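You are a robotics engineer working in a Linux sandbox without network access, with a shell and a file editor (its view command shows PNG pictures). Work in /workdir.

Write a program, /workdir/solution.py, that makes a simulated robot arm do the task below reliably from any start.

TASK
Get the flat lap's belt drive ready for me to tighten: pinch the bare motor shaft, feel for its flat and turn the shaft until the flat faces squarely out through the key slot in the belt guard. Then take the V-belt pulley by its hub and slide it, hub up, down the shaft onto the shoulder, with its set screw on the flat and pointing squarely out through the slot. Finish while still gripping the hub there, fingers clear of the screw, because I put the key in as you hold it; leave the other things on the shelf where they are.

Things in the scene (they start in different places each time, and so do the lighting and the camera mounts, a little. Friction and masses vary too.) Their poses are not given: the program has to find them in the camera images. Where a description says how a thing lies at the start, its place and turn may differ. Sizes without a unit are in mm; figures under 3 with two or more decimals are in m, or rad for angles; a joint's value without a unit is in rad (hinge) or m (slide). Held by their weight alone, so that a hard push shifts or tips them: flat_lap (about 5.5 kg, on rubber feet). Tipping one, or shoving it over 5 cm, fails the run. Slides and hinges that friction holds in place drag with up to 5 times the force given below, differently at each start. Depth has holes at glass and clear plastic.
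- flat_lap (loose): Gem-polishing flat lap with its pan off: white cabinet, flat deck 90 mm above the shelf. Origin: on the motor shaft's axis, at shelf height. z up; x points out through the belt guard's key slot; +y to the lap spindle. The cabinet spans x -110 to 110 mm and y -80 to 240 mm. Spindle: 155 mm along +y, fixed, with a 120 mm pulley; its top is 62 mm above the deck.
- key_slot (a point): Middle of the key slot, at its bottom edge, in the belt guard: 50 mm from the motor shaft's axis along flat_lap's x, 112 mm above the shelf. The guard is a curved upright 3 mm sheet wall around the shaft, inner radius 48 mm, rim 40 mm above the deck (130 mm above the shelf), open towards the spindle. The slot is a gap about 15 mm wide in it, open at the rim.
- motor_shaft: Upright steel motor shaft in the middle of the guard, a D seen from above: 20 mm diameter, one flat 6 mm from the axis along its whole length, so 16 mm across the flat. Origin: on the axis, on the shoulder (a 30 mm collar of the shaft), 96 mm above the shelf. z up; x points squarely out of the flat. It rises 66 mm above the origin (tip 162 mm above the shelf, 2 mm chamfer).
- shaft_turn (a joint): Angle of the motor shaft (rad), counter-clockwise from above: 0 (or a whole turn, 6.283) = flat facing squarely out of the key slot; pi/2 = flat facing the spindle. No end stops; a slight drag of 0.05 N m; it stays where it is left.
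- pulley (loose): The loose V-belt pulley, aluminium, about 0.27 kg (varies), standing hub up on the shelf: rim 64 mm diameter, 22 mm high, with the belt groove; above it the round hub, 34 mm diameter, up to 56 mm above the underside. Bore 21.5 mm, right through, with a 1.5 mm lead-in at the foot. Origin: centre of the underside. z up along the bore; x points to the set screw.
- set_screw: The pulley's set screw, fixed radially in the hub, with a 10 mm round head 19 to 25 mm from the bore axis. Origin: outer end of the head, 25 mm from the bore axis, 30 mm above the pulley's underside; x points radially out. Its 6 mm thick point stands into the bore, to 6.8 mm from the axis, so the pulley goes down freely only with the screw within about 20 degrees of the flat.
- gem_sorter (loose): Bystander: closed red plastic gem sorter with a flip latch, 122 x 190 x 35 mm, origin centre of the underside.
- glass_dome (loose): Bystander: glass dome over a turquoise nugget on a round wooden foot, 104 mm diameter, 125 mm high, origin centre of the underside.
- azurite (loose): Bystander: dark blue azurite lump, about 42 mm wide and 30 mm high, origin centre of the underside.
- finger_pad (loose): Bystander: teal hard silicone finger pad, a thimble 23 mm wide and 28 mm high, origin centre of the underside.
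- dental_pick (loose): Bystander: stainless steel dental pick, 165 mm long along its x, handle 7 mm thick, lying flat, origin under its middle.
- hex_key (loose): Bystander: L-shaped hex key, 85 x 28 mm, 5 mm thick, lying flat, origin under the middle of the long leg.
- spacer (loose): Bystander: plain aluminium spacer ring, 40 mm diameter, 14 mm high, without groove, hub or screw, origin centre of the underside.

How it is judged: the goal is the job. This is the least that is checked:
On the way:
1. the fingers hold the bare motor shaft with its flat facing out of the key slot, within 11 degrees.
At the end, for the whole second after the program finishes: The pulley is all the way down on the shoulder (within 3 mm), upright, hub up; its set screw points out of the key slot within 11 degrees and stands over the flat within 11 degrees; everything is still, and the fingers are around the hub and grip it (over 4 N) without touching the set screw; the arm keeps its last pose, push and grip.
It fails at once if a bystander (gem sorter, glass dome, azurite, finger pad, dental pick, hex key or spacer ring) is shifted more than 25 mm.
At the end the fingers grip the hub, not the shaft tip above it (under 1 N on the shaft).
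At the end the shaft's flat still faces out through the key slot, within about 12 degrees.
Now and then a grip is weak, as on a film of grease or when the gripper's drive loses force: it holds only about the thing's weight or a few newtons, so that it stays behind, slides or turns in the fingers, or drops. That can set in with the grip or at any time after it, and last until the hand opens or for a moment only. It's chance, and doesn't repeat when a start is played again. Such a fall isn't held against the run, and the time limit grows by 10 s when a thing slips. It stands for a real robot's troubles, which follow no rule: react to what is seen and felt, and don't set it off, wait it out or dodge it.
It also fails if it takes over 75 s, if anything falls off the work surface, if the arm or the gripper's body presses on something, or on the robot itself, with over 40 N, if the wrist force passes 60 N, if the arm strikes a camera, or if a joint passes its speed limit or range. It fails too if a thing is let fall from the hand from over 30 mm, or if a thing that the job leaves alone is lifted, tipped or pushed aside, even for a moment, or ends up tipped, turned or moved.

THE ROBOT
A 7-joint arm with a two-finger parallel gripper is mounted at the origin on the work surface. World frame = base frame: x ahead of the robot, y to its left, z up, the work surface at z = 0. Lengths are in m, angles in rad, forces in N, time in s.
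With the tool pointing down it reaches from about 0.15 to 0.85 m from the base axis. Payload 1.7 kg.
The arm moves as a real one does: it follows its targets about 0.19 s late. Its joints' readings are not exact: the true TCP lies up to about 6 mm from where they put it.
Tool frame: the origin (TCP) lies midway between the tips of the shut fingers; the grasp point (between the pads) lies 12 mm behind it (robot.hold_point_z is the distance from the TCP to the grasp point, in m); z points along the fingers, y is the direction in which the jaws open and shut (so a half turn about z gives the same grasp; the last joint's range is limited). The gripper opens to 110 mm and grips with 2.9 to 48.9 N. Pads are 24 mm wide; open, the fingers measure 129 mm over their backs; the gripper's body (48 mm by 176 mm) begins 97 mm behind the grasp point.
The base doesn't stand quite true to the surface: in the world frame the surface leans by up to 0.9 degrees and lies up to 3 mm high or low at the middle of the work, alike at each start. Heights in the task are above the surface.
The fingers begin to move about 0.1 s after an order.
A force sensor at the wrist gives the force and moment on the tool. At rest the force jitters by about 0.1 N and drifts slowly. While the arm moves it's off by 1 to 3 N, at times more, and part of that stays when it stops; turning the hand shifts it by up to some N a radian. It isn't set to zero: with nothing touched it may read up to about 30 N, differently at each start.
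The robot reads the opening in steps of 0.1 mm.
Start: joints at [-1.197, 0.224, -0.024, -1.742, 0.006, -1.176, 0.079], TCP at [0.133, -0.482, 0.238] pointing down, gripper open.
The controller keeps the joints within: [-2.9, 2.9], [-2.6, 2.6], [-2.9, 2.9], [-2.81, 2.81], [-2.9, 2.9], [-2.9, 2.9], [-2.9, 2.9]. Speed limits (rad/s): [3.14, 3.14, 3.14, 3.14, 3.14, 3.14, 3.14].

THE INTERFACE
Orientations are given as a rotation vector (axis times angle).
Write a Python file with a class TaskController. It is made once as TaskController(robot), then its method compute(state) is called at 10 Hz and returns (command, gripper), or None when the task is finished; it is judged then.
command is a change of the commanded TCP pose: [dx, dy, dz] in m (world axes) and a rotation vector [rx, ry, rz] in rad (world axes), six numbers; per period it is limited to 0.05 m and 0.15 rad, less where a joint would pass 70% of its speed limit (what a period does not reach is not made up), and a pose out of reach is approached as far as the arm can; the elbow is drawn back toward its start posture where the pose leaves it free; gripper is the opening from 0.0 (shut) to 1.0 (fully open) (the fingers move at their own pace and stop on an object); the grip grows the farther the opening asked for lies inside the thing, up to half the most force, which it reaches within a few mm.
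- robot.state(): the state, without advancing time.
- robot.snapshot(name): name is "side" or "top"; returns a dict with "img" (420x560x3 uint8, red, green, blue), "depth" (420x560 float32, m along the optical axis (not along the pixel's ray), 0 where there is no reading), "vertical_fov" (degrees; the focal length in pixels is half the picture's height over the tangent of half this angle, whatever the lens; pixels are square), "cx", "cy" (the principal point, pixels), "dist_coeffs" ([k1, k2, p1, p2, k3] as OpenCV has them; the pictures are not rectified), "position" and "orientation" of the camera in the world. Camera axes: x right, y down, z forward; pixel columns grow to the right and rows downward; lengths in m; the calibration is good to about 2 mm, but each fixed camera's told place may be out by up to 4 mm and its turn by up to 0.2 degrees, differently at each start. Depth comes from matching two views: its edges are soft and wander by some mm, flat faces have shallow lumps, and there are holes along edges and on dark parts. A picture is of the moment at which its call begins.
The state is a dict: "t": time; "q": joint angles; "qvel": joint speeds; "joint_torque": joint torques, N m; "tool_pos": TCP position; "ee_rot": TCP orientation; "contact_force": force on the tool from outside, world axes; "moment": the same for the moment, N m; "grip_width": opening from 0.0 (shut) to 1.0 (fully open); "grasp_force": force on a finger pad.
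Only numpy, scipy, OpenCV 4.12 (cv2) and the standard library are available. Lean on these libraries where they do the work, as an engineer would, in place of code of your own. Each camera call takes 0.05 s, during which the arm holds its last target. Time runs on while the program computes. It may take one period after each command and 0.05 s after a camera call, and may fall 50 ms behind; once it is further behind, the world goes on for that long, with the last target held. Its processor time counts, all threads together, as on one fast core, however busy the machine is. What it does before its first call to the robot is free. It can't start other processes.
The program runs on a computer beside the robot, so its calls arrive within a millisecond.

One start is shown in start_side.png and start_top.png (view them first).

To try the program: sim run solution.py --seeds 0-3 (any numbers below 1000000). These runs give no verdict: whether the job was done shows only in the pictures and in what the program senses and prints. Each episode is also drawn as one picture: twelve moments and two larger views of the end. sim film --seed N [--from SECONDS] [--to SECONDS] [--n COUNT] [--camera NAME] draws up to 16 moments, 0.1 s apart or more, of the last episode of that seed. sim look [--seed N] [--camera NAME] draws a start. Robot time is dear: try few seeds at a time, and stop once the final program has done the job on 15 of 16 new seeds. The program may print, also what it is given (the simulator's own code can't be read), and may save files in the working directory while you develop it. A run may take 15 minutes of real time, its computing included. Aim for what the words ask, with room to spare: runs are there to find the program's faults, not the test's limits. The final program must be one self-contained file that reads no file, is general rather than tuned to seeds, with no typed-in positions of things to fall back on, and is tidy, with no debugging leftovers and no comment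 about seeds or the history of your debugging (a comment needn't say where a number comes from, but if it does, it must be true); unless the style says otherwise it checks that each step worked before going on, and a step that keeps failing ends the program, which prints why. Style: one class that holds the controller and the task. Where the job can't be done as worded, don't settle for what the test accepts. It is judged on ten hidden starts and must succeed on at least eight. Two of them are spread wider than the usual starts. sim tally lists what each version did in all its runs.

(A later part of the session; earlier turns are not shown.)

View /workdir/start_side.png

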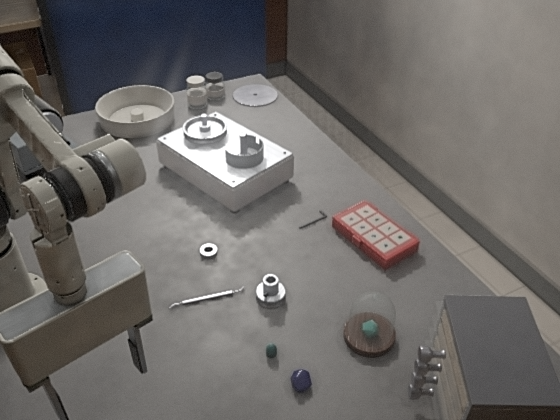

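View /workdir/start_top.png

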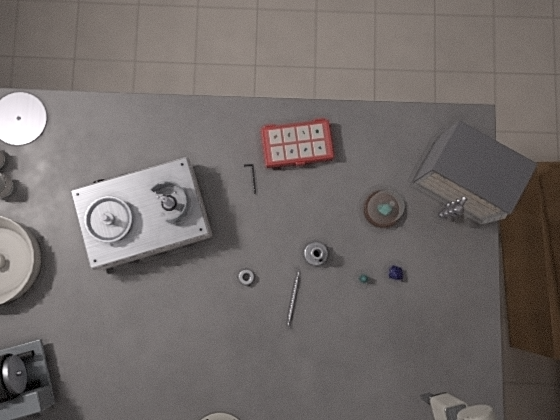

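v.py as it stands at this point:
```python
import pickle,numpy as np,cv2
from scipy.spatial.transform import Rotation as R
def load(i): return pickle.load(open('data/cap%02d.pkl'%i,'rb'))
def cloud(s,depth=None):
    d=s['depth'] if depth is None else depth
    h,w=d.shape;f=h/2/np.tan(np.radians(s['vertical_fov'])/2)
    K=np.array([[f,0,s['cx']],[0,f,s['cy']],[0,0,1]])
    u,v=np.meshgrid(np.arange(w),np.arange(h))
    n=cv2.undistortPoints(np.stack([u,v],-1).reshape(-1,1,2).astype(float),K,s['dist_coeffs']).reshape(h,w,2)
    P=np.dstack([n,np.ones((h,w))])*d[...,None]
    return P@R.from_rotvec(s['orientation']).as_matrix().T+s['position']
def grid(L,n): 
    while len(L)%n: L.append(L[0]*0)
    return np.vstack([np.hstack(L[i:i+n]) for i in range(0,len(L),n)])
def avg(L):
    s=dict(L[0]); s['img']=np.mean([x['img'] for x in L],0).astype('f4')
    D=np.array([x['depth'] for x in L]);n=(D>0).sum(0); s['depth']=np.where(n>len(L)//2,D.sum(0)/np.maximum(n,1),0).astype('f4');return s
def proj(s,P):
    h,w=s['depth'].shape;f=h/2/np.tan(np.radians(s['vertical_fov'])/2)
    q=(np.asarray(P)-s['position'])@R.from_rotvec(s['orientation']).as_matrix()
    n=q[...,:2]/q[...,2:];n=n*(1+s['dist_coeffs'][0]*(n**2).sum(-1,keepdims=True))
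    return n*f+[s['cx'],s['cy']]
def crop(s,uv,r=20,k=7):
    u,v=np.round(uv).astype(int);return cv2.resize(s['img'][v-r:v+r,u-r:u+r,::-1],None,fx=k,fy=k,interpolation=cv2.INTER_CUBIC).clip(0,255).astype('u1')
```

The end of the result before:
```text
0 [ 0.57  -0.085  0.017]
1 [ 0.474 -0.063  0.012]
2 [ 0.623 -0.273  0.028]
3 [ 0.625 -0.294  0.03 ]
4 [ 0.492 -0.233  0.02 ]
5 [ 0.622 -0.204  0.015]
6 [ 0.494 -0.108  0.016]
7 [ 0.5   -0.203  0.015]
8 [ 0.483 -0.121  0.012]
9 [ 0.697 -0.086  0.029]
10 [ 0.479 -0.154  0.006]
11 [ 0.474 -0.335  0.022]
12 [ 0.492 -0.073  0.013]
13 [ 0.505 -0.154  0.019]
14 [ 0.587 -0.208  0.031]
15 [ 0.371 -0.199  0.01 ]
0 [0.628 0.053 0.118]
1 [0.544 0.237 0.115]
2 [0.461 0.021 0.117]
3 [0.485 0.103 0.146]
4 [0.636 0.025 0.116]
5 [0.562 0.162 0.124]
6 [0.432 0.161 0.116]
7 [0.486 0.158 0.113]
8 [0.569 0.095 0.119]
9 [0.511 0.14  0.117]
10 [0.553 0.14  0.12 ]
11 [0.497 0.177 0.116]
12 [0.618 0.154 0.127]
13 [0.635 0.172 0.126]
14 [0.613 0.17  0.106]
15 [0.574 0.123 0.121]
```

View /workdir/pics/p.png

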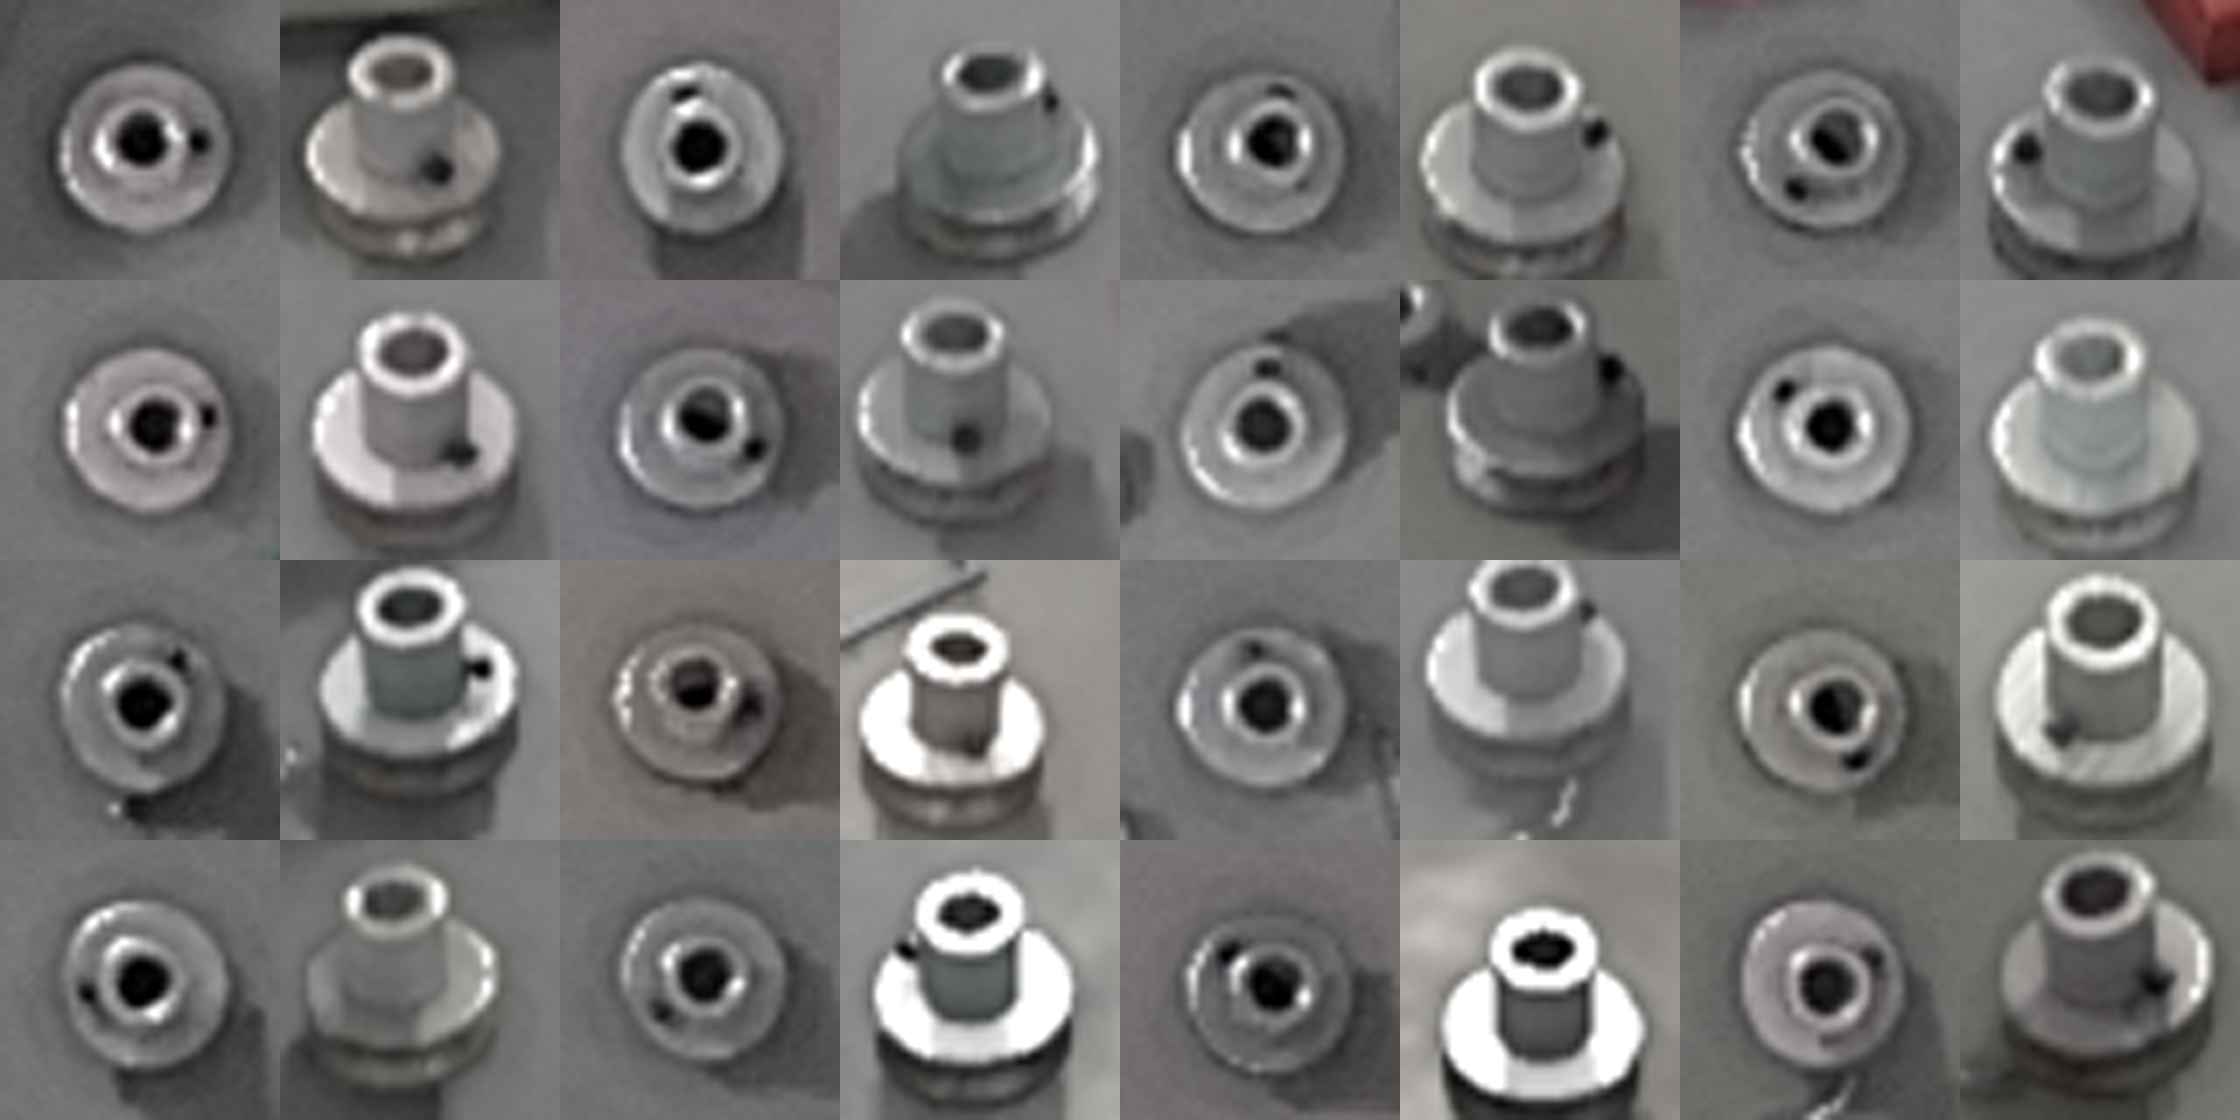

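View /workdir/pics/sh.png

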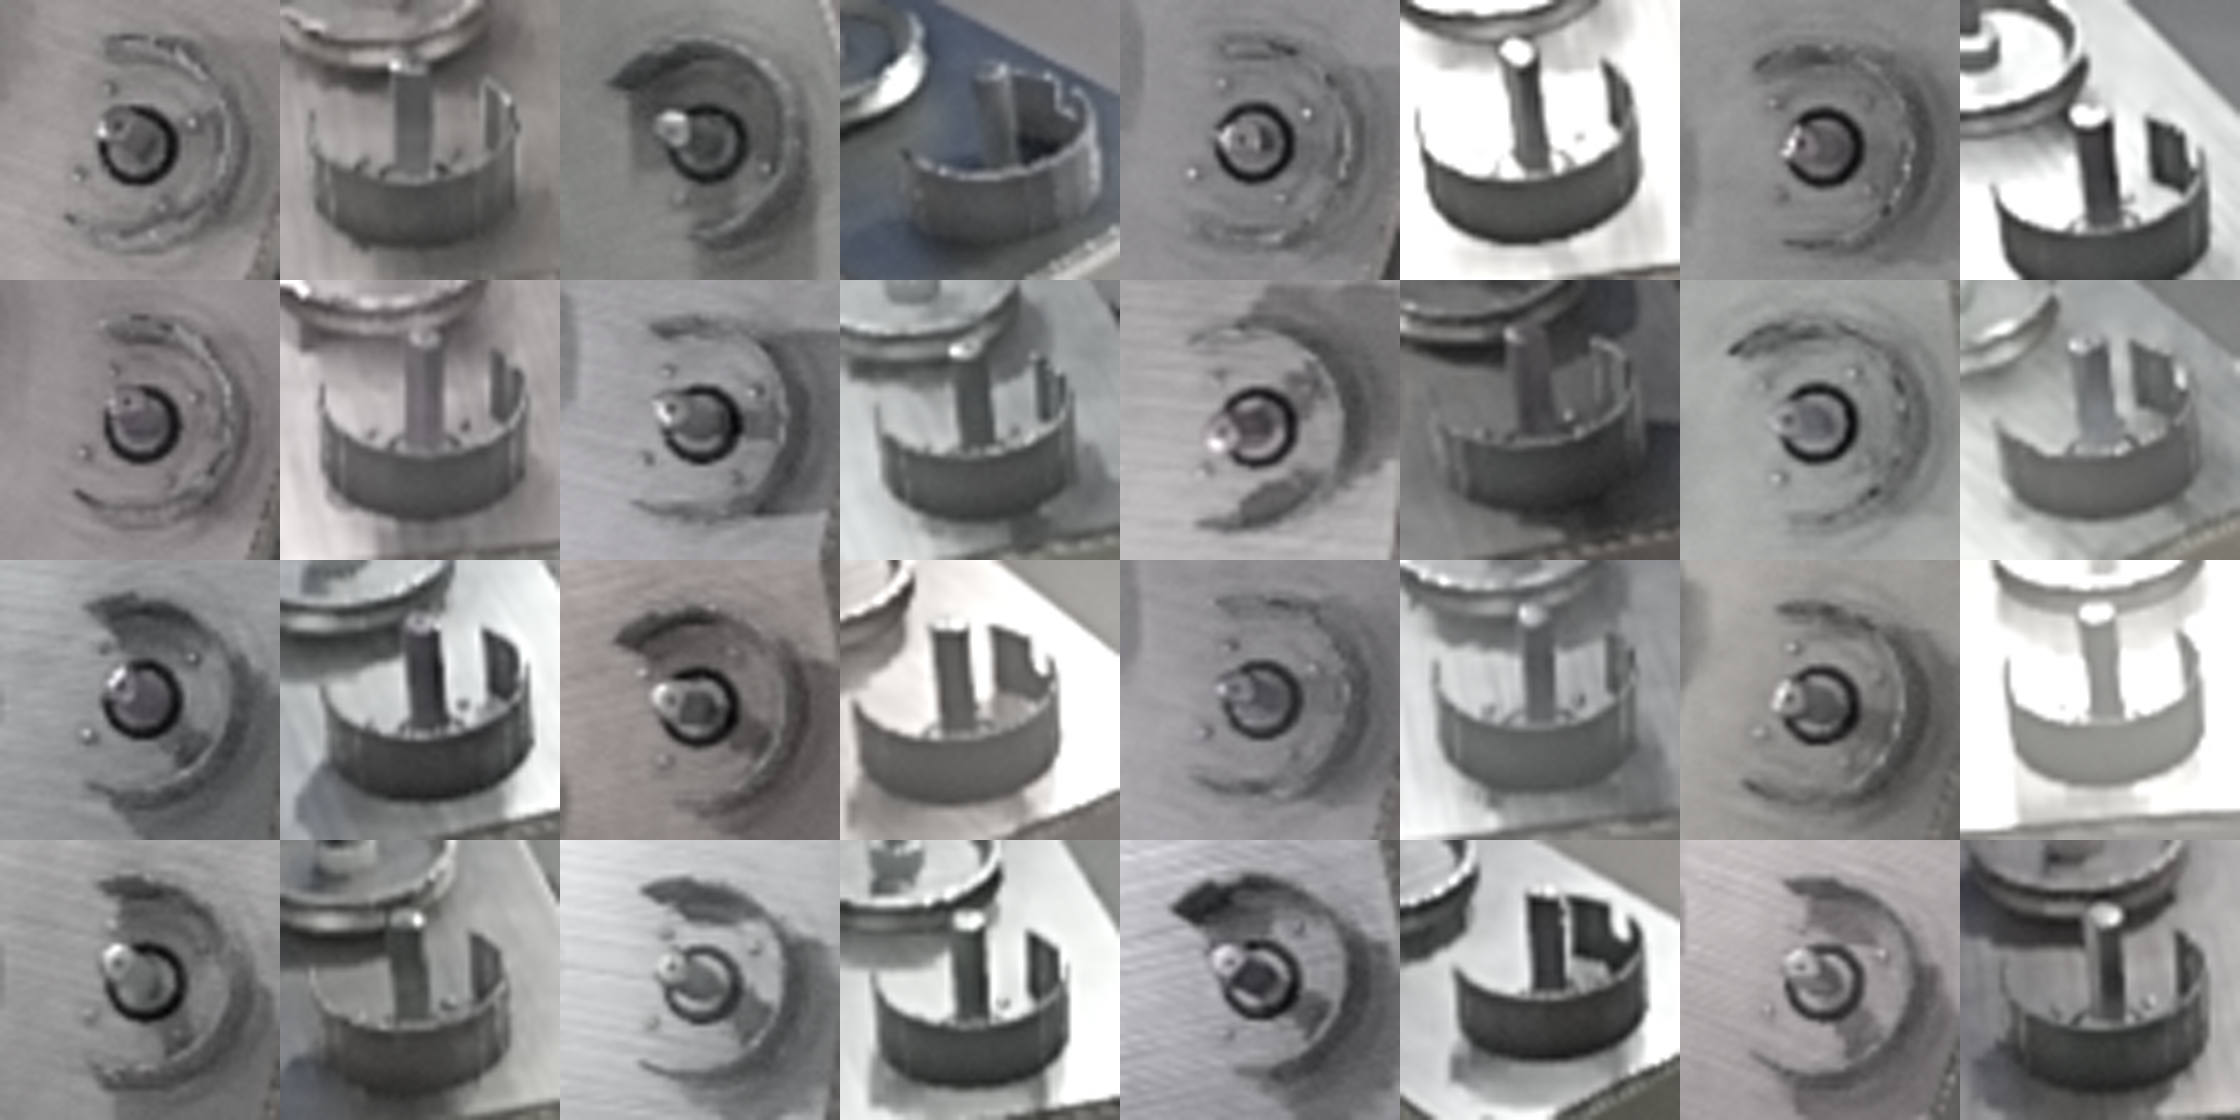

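```bash
cd /workdir; cat > per.py <<'E'
import numpy as np, cv2, time
from scipy import ndimage, optimize
from scipy.spatial.transform import Rotation
UP=np.array([0,0,1.])
DECK_Z=.09;RIM_R=.032;RIM_H=.022;HUB_R=.017;HUB_H=.056;BORE_R=.01075;SCREW_Z=.03
CELL=0.002
AREA=np.array([[0.15,-0.55],[0.90,0.60]])
def heading(a):
    a=np.asarray(a,float)
    return np.stack([np.cos(a),np.sin(a),np.zeros_like(a)],-1)
def wrap(a,period=2*np.pi): return (a+period/2)%period-period/2
class P:
    # ---- pictures
    def _picture(self, name, frames=4):
        """Several frames of one camera, averaged, with its calibration."""
        shots = [self.robot.snapshot(name) for _ in range(frames)]
        first = shots[0]
        depths = np.array([s["depth"] for s in shots])
        hits = (depths > 0).sum(0)
        focal = depths.shape[1] / 2 / np.tan(np.radians(first["vertical_fov"]) / 2)
        return {
            "grey": np.mean([cv2.cvtColor(s["img"], cv2.COLOR_RGB2GRAY) for s in shots], 0),
            "depth": np.where(hits > frames // 2, depths.sum(0) / np.maximum(hits, 1), np.nan),
            "K": np.array([[focal, 0, first["cx"]], [0, focal, first["cy"]], [0, 0, 1]]),
            "dist": np.asarray(first["dist_coeffs"], float),
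            "pos": np.asarray(first["position"], float),
            "rot": Rotation.from_rotvec(first["orientation"]).as_matrix(),
        }

    @staticmethod
    def _cloud(view):
        rows, cols = np.nonzero(np.isfinite(view["depth"]))
        pixels = np.stack([cols, rows], -1).astype(np.float32)[:, None]
        rays = cv2.undistortPoints(pixels, view["K"], view["dist"])[:, 0]
        points = np.c_[rays, np.ones(len(rays))] * view["depth"][rows, cols, None]
        return points @ view["rot"].T + view["pos"]

    @staticmethod
    def _brightness(view, points):
        local = (points.reshape(-1, 3) - view["pos"]) @ view["rot"]
        pixels = cv2.projectPoints(local, np.zeros(3), np.zeros(3), view["K"], view["dist"])[0][:, 0]
        values = ndimage.map_coordinates(view["grey"], pixels.T[::-1], order=1, mode="nearest")
        return values.reshape(points.shape[:-1])

    def _fit_shelf(self, cloud):
        inside = np.all((cloud[:, :2] > AREA[0]) & (cloud[:, :2] < AREA[1]), 1)
        points = cloud[inside][::7]
        terms = np.c_[points[:, :2], np.ones(len(points))]
        plane = np.zeros(3)
        for band in (0.025, 0.010, 0.005, 0.004):
            near = np.abs(points[:, 2] - terms @ plane) < band
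            plane = np.linalg.lstsq(terms[near], points[near, 2], rcond=None)[0]
        self.plane = plane
        normal = np.array([-plane[0], -plane[1], 1.0])
        self.up = normal / np.linalg.norm(normal)
        self.lean = Rotation.from_rotvec(np.cross(UP, self.up))

    def _on_shelf(self, xy):
        return np.array([xy[0], xy[1], self.plane @ [xy[0], xy[1], 1.0]])

    def _height_map(self, cloud):
        """Heights above the shelf on a grid (rows along x, columns along y); NaN where unseen."""
        height = cloud[:, 2] - cloud[:, :2] @ self.plane[:2] - self.plane[2]
        feet = cloud[:, :2] - height[:, None] * self.up[:2]
        shape = np.round((AREA[1] - AREA[0]) / CELL).astype(int)
        cell = np.round((feet - AREA[0]) / CELL).astype(int)
        keep = np.all((cell >= 0) & (cell < shape), 1) & (height > -0.03)
        grid = np.full(shape, -1.0, np.float32)
        np.maximum.at(grid, tuple(cell[keep].T), height[keep].astype(np.float32))
        gap, nearest = ndimage.distance_transform_edt(grid < -0.5, return_indices=True)
        return np.where(gap < 2.5, grid[tuple(nearest)], np.nan)

    def _find_lap(self, view, heights):
        raised = ((heights > 0.065) & (heights < 0.18)).astype(np.uint8)
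        raised = cv2.morphologyEx(raised, cv2.MORPH_OPEN, np.ones((7, 7), np.uint8))
        for outline in cv2.findContours(raised, cv2.RETR_EXTERNAL, cv2.CHAIN_APPROX_NONE)[0]:
            corners = cv2.boxPoints(cv2.minAreaRect(outline))[:, ::-1] * CELL + AREA[0]
            short, long = sorted([corners[1] - corners[0], corners[2] - corners[1]], key=np.linalg.norm)
            if abs(np.linalg.norm(short) - 0.22) < 0.03 and abs(np.linalg.norm(long) - 0.32) < 0.03:
                break
        else:
            return None
        edge = outline[:, 0, ::-1] * CELL + AREA[0]

        def off_edge(p):
            axes = heading([p[2], p[2] + np.pi / 2])[:, :2]
            return (np.abs((edge - p[:2]) @ axes.T) - [0.11, 0.16]).max(1) - p[3]

        fit = optimize.least_squares(off_edge, [*corners.mean(0), np.arctan2(short[1], short[0]), 0.0],
                                     loss="soft_l1", f_scale=0.002).x
        middle, yaw = fit[:2], fit[2]
        # The spindle's wide pulley tells the cabinet's two ends apart.
        around = heading(np.linspace(0, 2 * np.pi, 48, endpoint=False))

        def wheel_height(a):
            ring = middle + 0.075 * heading(a + np.pi / 2)[:2] + 0.03 * around[:, :2]
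            return np.nanmedian(ndimage.map_coordinates(heights, ((ring - AREA[0]) / CELL).T, order=0))

        yaw = wrap(max((yaw, yaw + np.pi), key=wheel_height))
        guess = middle - 0.08 * heading(yaw + np.pi / 2)[:2]
        # The dark gap between the deck and the shaft's collar marks the axis.
        rim = self.lean.apply(around)
        def gap(xy):
            c = self._on_shelf(xy) + DECK_Z * self.up
            dark, light = self._brightness(view, c + np.array([0.0175, 0.023])[:, None, None] * rim)
            return np.mean(dark - light)
        xy=self._search(gap, guess, 0.006)
        self.dbg=(xy-guess,fit[3],gap(xy))
        return self._on_shelf(xy), yaw

    @staticmethod
    def _search(cost, guess, reach):
        coarse = optimize.brute(cost, [(g - reach, g + reach) for g in guess], Ns=9, finish=None)
        simplex = coarse + np.array([[0, 0], [0.001, 0], [0, 0.001]])
        return optimize.minimize(cost, coarse, method="Nelder-Mead",
                                 options={"initial_simplex": simplex, "xatol": 5e-5, "fatol": 1e9}).x

    def _locate_pulley(self, heights):
        span = np.arange(-19, 20) * CELL
        radius = np.hypot(*np.meshgrid(span, span))
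        model = np.select([radius < BORE_R, radius < HUB_R, radius < RIM_R], [0.01, HUB_H, RIM_H], 0.0)
        model = ndimage.gaussian_filter(model, 1.5).astype(np.float32)
        mask=(radius<0.038).astype(np.float32)
        misfit = cv2.matchTemplate(np.nan_to_num(heights).astype(np.float32), model, cv2.TM_SQDIFF,mask=mask)
        cell = np.unravel_index(np.argmin(misfit), misfit.shape)
        rms=np.sqrt(np.maximum(misfit,0)/mask.sum())
        r=rms[cell]; rms[max(cell[0]-20,0):cell[0]+20,max(cell[1]-20,0):cell[1]+20]=1
        self.dbg2=(r,rms.min())
        return self._on_shelf((np.array(cell) + 19) * CELL + AREA[0])

    def _centre_pulley(self, view, foot):
        """Shift the pulley's place until its rim, hub and bore lie on their edges in the picture."""
        around = self.lean.apply(heading(np.linspace(0, 2 * np.pi, 60, endpoint=False)))
        circles = np.array([[(r + d) * around + z * self.up for d in (-0.0015, 0.0015)]
                            for r, z in ((BORE_R, HUB_H), (HUB_R, HUB_H), (RIM_R, RIM_H))])
        def cost(xy):
            b = self._brightness(view, circles + [*xy, foot[2]])
            step = b[:, 0] - b[:, 1]
            step[0] *= -1
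            return -np.sum(np.sign(step)*np.sqrt(np.abs(step)+4)-2*np.sign(step))
        return np.array([*self._search(cost, foot[:2], 0.008), foot[2]])

    def _screw_scores(self, view, foot, angles):
        """How dark the picture is where the screw's head would show, for each direction of it."""
        grid = np.array(np.meshgrid([0.020, 0.022, 0.024], *[np.linspace(-0.004, 0.004, 5)] * 2)).reshape(3, -1).T
        head = grid[np.hypot(grid[:, 1], grid[:, 2]) < 0.0046]
        points = (head[:, :1] * heading(angles)[:, None] + head[:, 1:2] * heading(angles + np.pi / 2)[:, None]
                  + (head[:, 2:] + SCREW_Z) * UP)
        sight = self.lean.inv().apply(view["pos"] - foot)
        slope = sight[:2] / sight[2]
        rise = np.clip(-(points[..., :2] @ slope) / (slope @ slope), 0, HUB_H - points[..., 2])
        shown = np.linalg.norm(points[..., :2] + rise[..., None] * slope, axis=-1) > HUB_R + 0.0005
        grey = self._brightness(view, foot + points @ self.lean.as_matrix().T)
        usual = np.median(grey[shown])
        return np.mean(shown * np.clip(0.8 - grey / usual, 0, None), 1)
E
cat > tp.py <<'E'
from v import *
from per import *
class Rb:
    def __init__(s,d): s.d=d;s.i=0
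    def snapshot(s,n): s.i+=1;return s.d[n][s.i%4]
L=[]
for i in range(16):
    d=load(i);p=P();p.robot=Rb(d);t0=time.time()
    t=p._picture('top');s=p._picture('side');c=p._cloud(t);p._fit_shelf(c);H=p._height_map(c);t1=time.time()
    lap=p._find_lap(t,H);t2=time.time();f0=p._locate_pulley(H);ft=p._centre_pulley(t,f0);fs=p._centre_pulley(s,ft);t3=time.time()
    A=np.radians(np.arange(0,360,2.));st=p._screw_scores(t,ft,A);ss=p._screw_scores(s,fs,A);t4=time.time()
    def pk(x):
        k=np.argmax(x);dd=wrap(A-A[k]);w=np.clip(x-.5*x[k],0,None)*(abs(dd)<.5);return np.degrees(A[k]+w@dd/w.sum()).round(1),x[k].round(2),x[abs(dd)>.6].max().round(2)
    np.set_printoptions(precision=1,suppress=True,legacy='1.25')
    print(i,p.plane*1e3,'lap',lap[0]*1e3,np.degrees(lap[1]).round(1),p.dbg[0]*1e3,round(p.dbg[2]),'pul',np.array(p.dbg2)*1e3,(ft-f0)[:2]*1e3,(fs-ft)[:2]*1e3,pk(st),pk(ss),pk(st+ss)[0])
    for cam,f in(('top',ft),('side',fs)):
        S=avg(d[cam]);uv=np.round(proj(S,f+.03*UP));im=crop(S,uv);ar=heading(np.linspace(0,6.28,24))
        for Q in [f+RIM_H*p.up+RIM_R*ar,f+HUB_H*p.up+HUB_R*ar,f+HUB_H*p.up+BORE_R*ar,[f+.03*p.up+.022*heading(np.radians(pk(st+ss)[0]))]]:
            for q in proj(S,Q): cv2.circle(im,tuple(np.round((q-uv+20.5)*7-.5).astype(int)),1,(0,0,255),-1)
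        L.append(im)
print(t1-t0,t2-t1,t3-t2,t4-t3)
cv2.imwrite('pics/p.png',grid(L,8))
E
python3 tp.py
```

View /workdir/pics/p.png

```text
0 [-2.   8.1 -1.2] lap [631.1  60.8  -2. ] -19.3 [-3.6 -1.9] -77 pul [ 5.3 15.5] [1.1 0.9] [-5.8 -2.8] (274.4, 0.47, 0.0) (274.6, 0.44, 0.01) 274.4
1 [-2.8 10.6 -3. ] lap [545.5 245.2  -1.9] 17.7 [-1.7 -1.6] -44 pul [ 4.7 14.9] [-1. -1.] [  4.  -11.3] (16.0, 0.28, 0.09) (12.1, 0.08, 0.01) 15.3
2 [ 1.   6.7 -4.8] lap [461.3  29.8  -4.1] -16.5 [-1.2 -0.5] -71 pul [ 5.7 15. ] [-2.   4.4] [-1.3  6.7] (344.5, 0.12, 0.02) (342.2, 0.34, 0.0) 342.9
3 [-1.6  4.4  3.8] lap [483.1 111.2   3.5] 3.2 [-1.2 -2.1] -64 pul [ 6.9 14.8] [-1.1  1.5] [-4.7 -5.2] (145.6, 0.36, 0.0) (145.8, 0.26, 0.0) 145.6
4 [-2.7  6.2 -1.4] lap [640.2  29.9  -3. ] -16.6 [-2.  -0.1] -67 pul [ 4.4 15.3] [0.7 3.4] [0.3 0.8] (281.7, 0.41, 0.01) (280.9, 0.49, 0.18) 281.6
5 [ 0.4  6.1 -1.7] lap [564.8 171.6  -0.4] -11.0 [-1.5 -1.2] -83 pul [ 4.6 14.7] [-2.9  1.7] [-2.8  3. ] (248.3, 0.5, 0.01) (251.6, 0.42, 0.05) 249.6
6 [-1.5  3.6  1.5] lap [427.9 170.8   1.4] -4.8 [ 0.3 -0.6] -86 pul [ 3.9 15.1] [-2.6 -0.4] [1.  1.5] (354.3, 0.4, 0.1) (350.4, 0.48, 0.11) 352.2
7 [-2.   6.9 -0.3] lap [485.3 166.1  -0.1] 11.2 [-1.9 -2.2] -86 pul [ 4.6 15. ] [-0.7  1. ] [-2.9 -6. ] (49.8, 0.45, 0.0) (269.4, 0.01, 0.0) 49.8
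8 [-1.7  7.5 -2.4] lap [573.8 101.5  -2.6] -9.2 [-2.4 -1.9] -65 pul [ 4.1 15.8] [ 1.9 -0.4] [1.2 2.5] (318.6, 0.35, 0.08) (324.6, 0.24, 0.23) 320.3
9 [-1.1  6.7 -2.9] lap [509.8 148.   -2.4] 10.6 [-2.7 -2.6] -62 pul [ 5.3 14.9] [-0.9 -0.9] [-9.6  2.9] (258.0, 0.52, 0.11) (253.9, 0.52, 0.27) 256.4
10 [-2.5  8.8 -2.6] lap [557.1 149.   -2.7] -14.3 [-2.6 -1.2] -64 pul [ 4.9 13.8] [-0.6  2.3] [-0.7  8.3] (9.6, 0.27, 0.02) (10.0, 0.13, 0.08) 9.7
11 [-3.6  5.8 -1. ] lap [496.8 185.4  -1.6] -19.2 [-0.1 -1.9] -74 pul [ 5.7 14.8] [-0.8 -0.7] [6.  3.2] (211.5, 0.47, 0.03) (217.8, 0.43, 0.22) 213.5
12 [ 0.4  8.6 -1.3] lap [623.6 161.4   0.4] -13.3 [-2.4 -0.6] -68 pul [ 4.9 14.5] [-2.6  3. ] [-6.2 -0.2] (103.0, 0.35, 0.07) (225.0, 0.03, 0.01) 103.0
13 [ 0.2  6.4 -0.8] lap [639.6 182.2   0.6] -9.3 [-2.2 -2.2] -74 pul [ 4.7 15.1] [-1.3  0.7] [-6.5 -2.1] (131.2, 0.26, 0.01) (128.9, 0.35, 0.29) 129.9
14 [-1.3  5.3  0.8] lap [616.9 177.5   1. ] 14.3 [-1.5 -1.5] -71 pul [ 4.9 14.7] [-0.8  4.5] [-1.2 -7.6] (49.4, 0.38, 0.02) (242.1, 0.39, 0.18) 241.5
15 [-4.3  8.2 -0.7] lap [576.7 129.9  -2.1] -18.4 [-2.1 -2.5] -68 pul [ 5.  15.1] [ 0.  -0.7] [-0.7 -2.3] (293.0, 0.37, 0.12) (285.7, 0.45, 0.21) 289.6
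0.16729211807250977 0.022466182708740234 0.07543468475341797 0.014549732208251953
```

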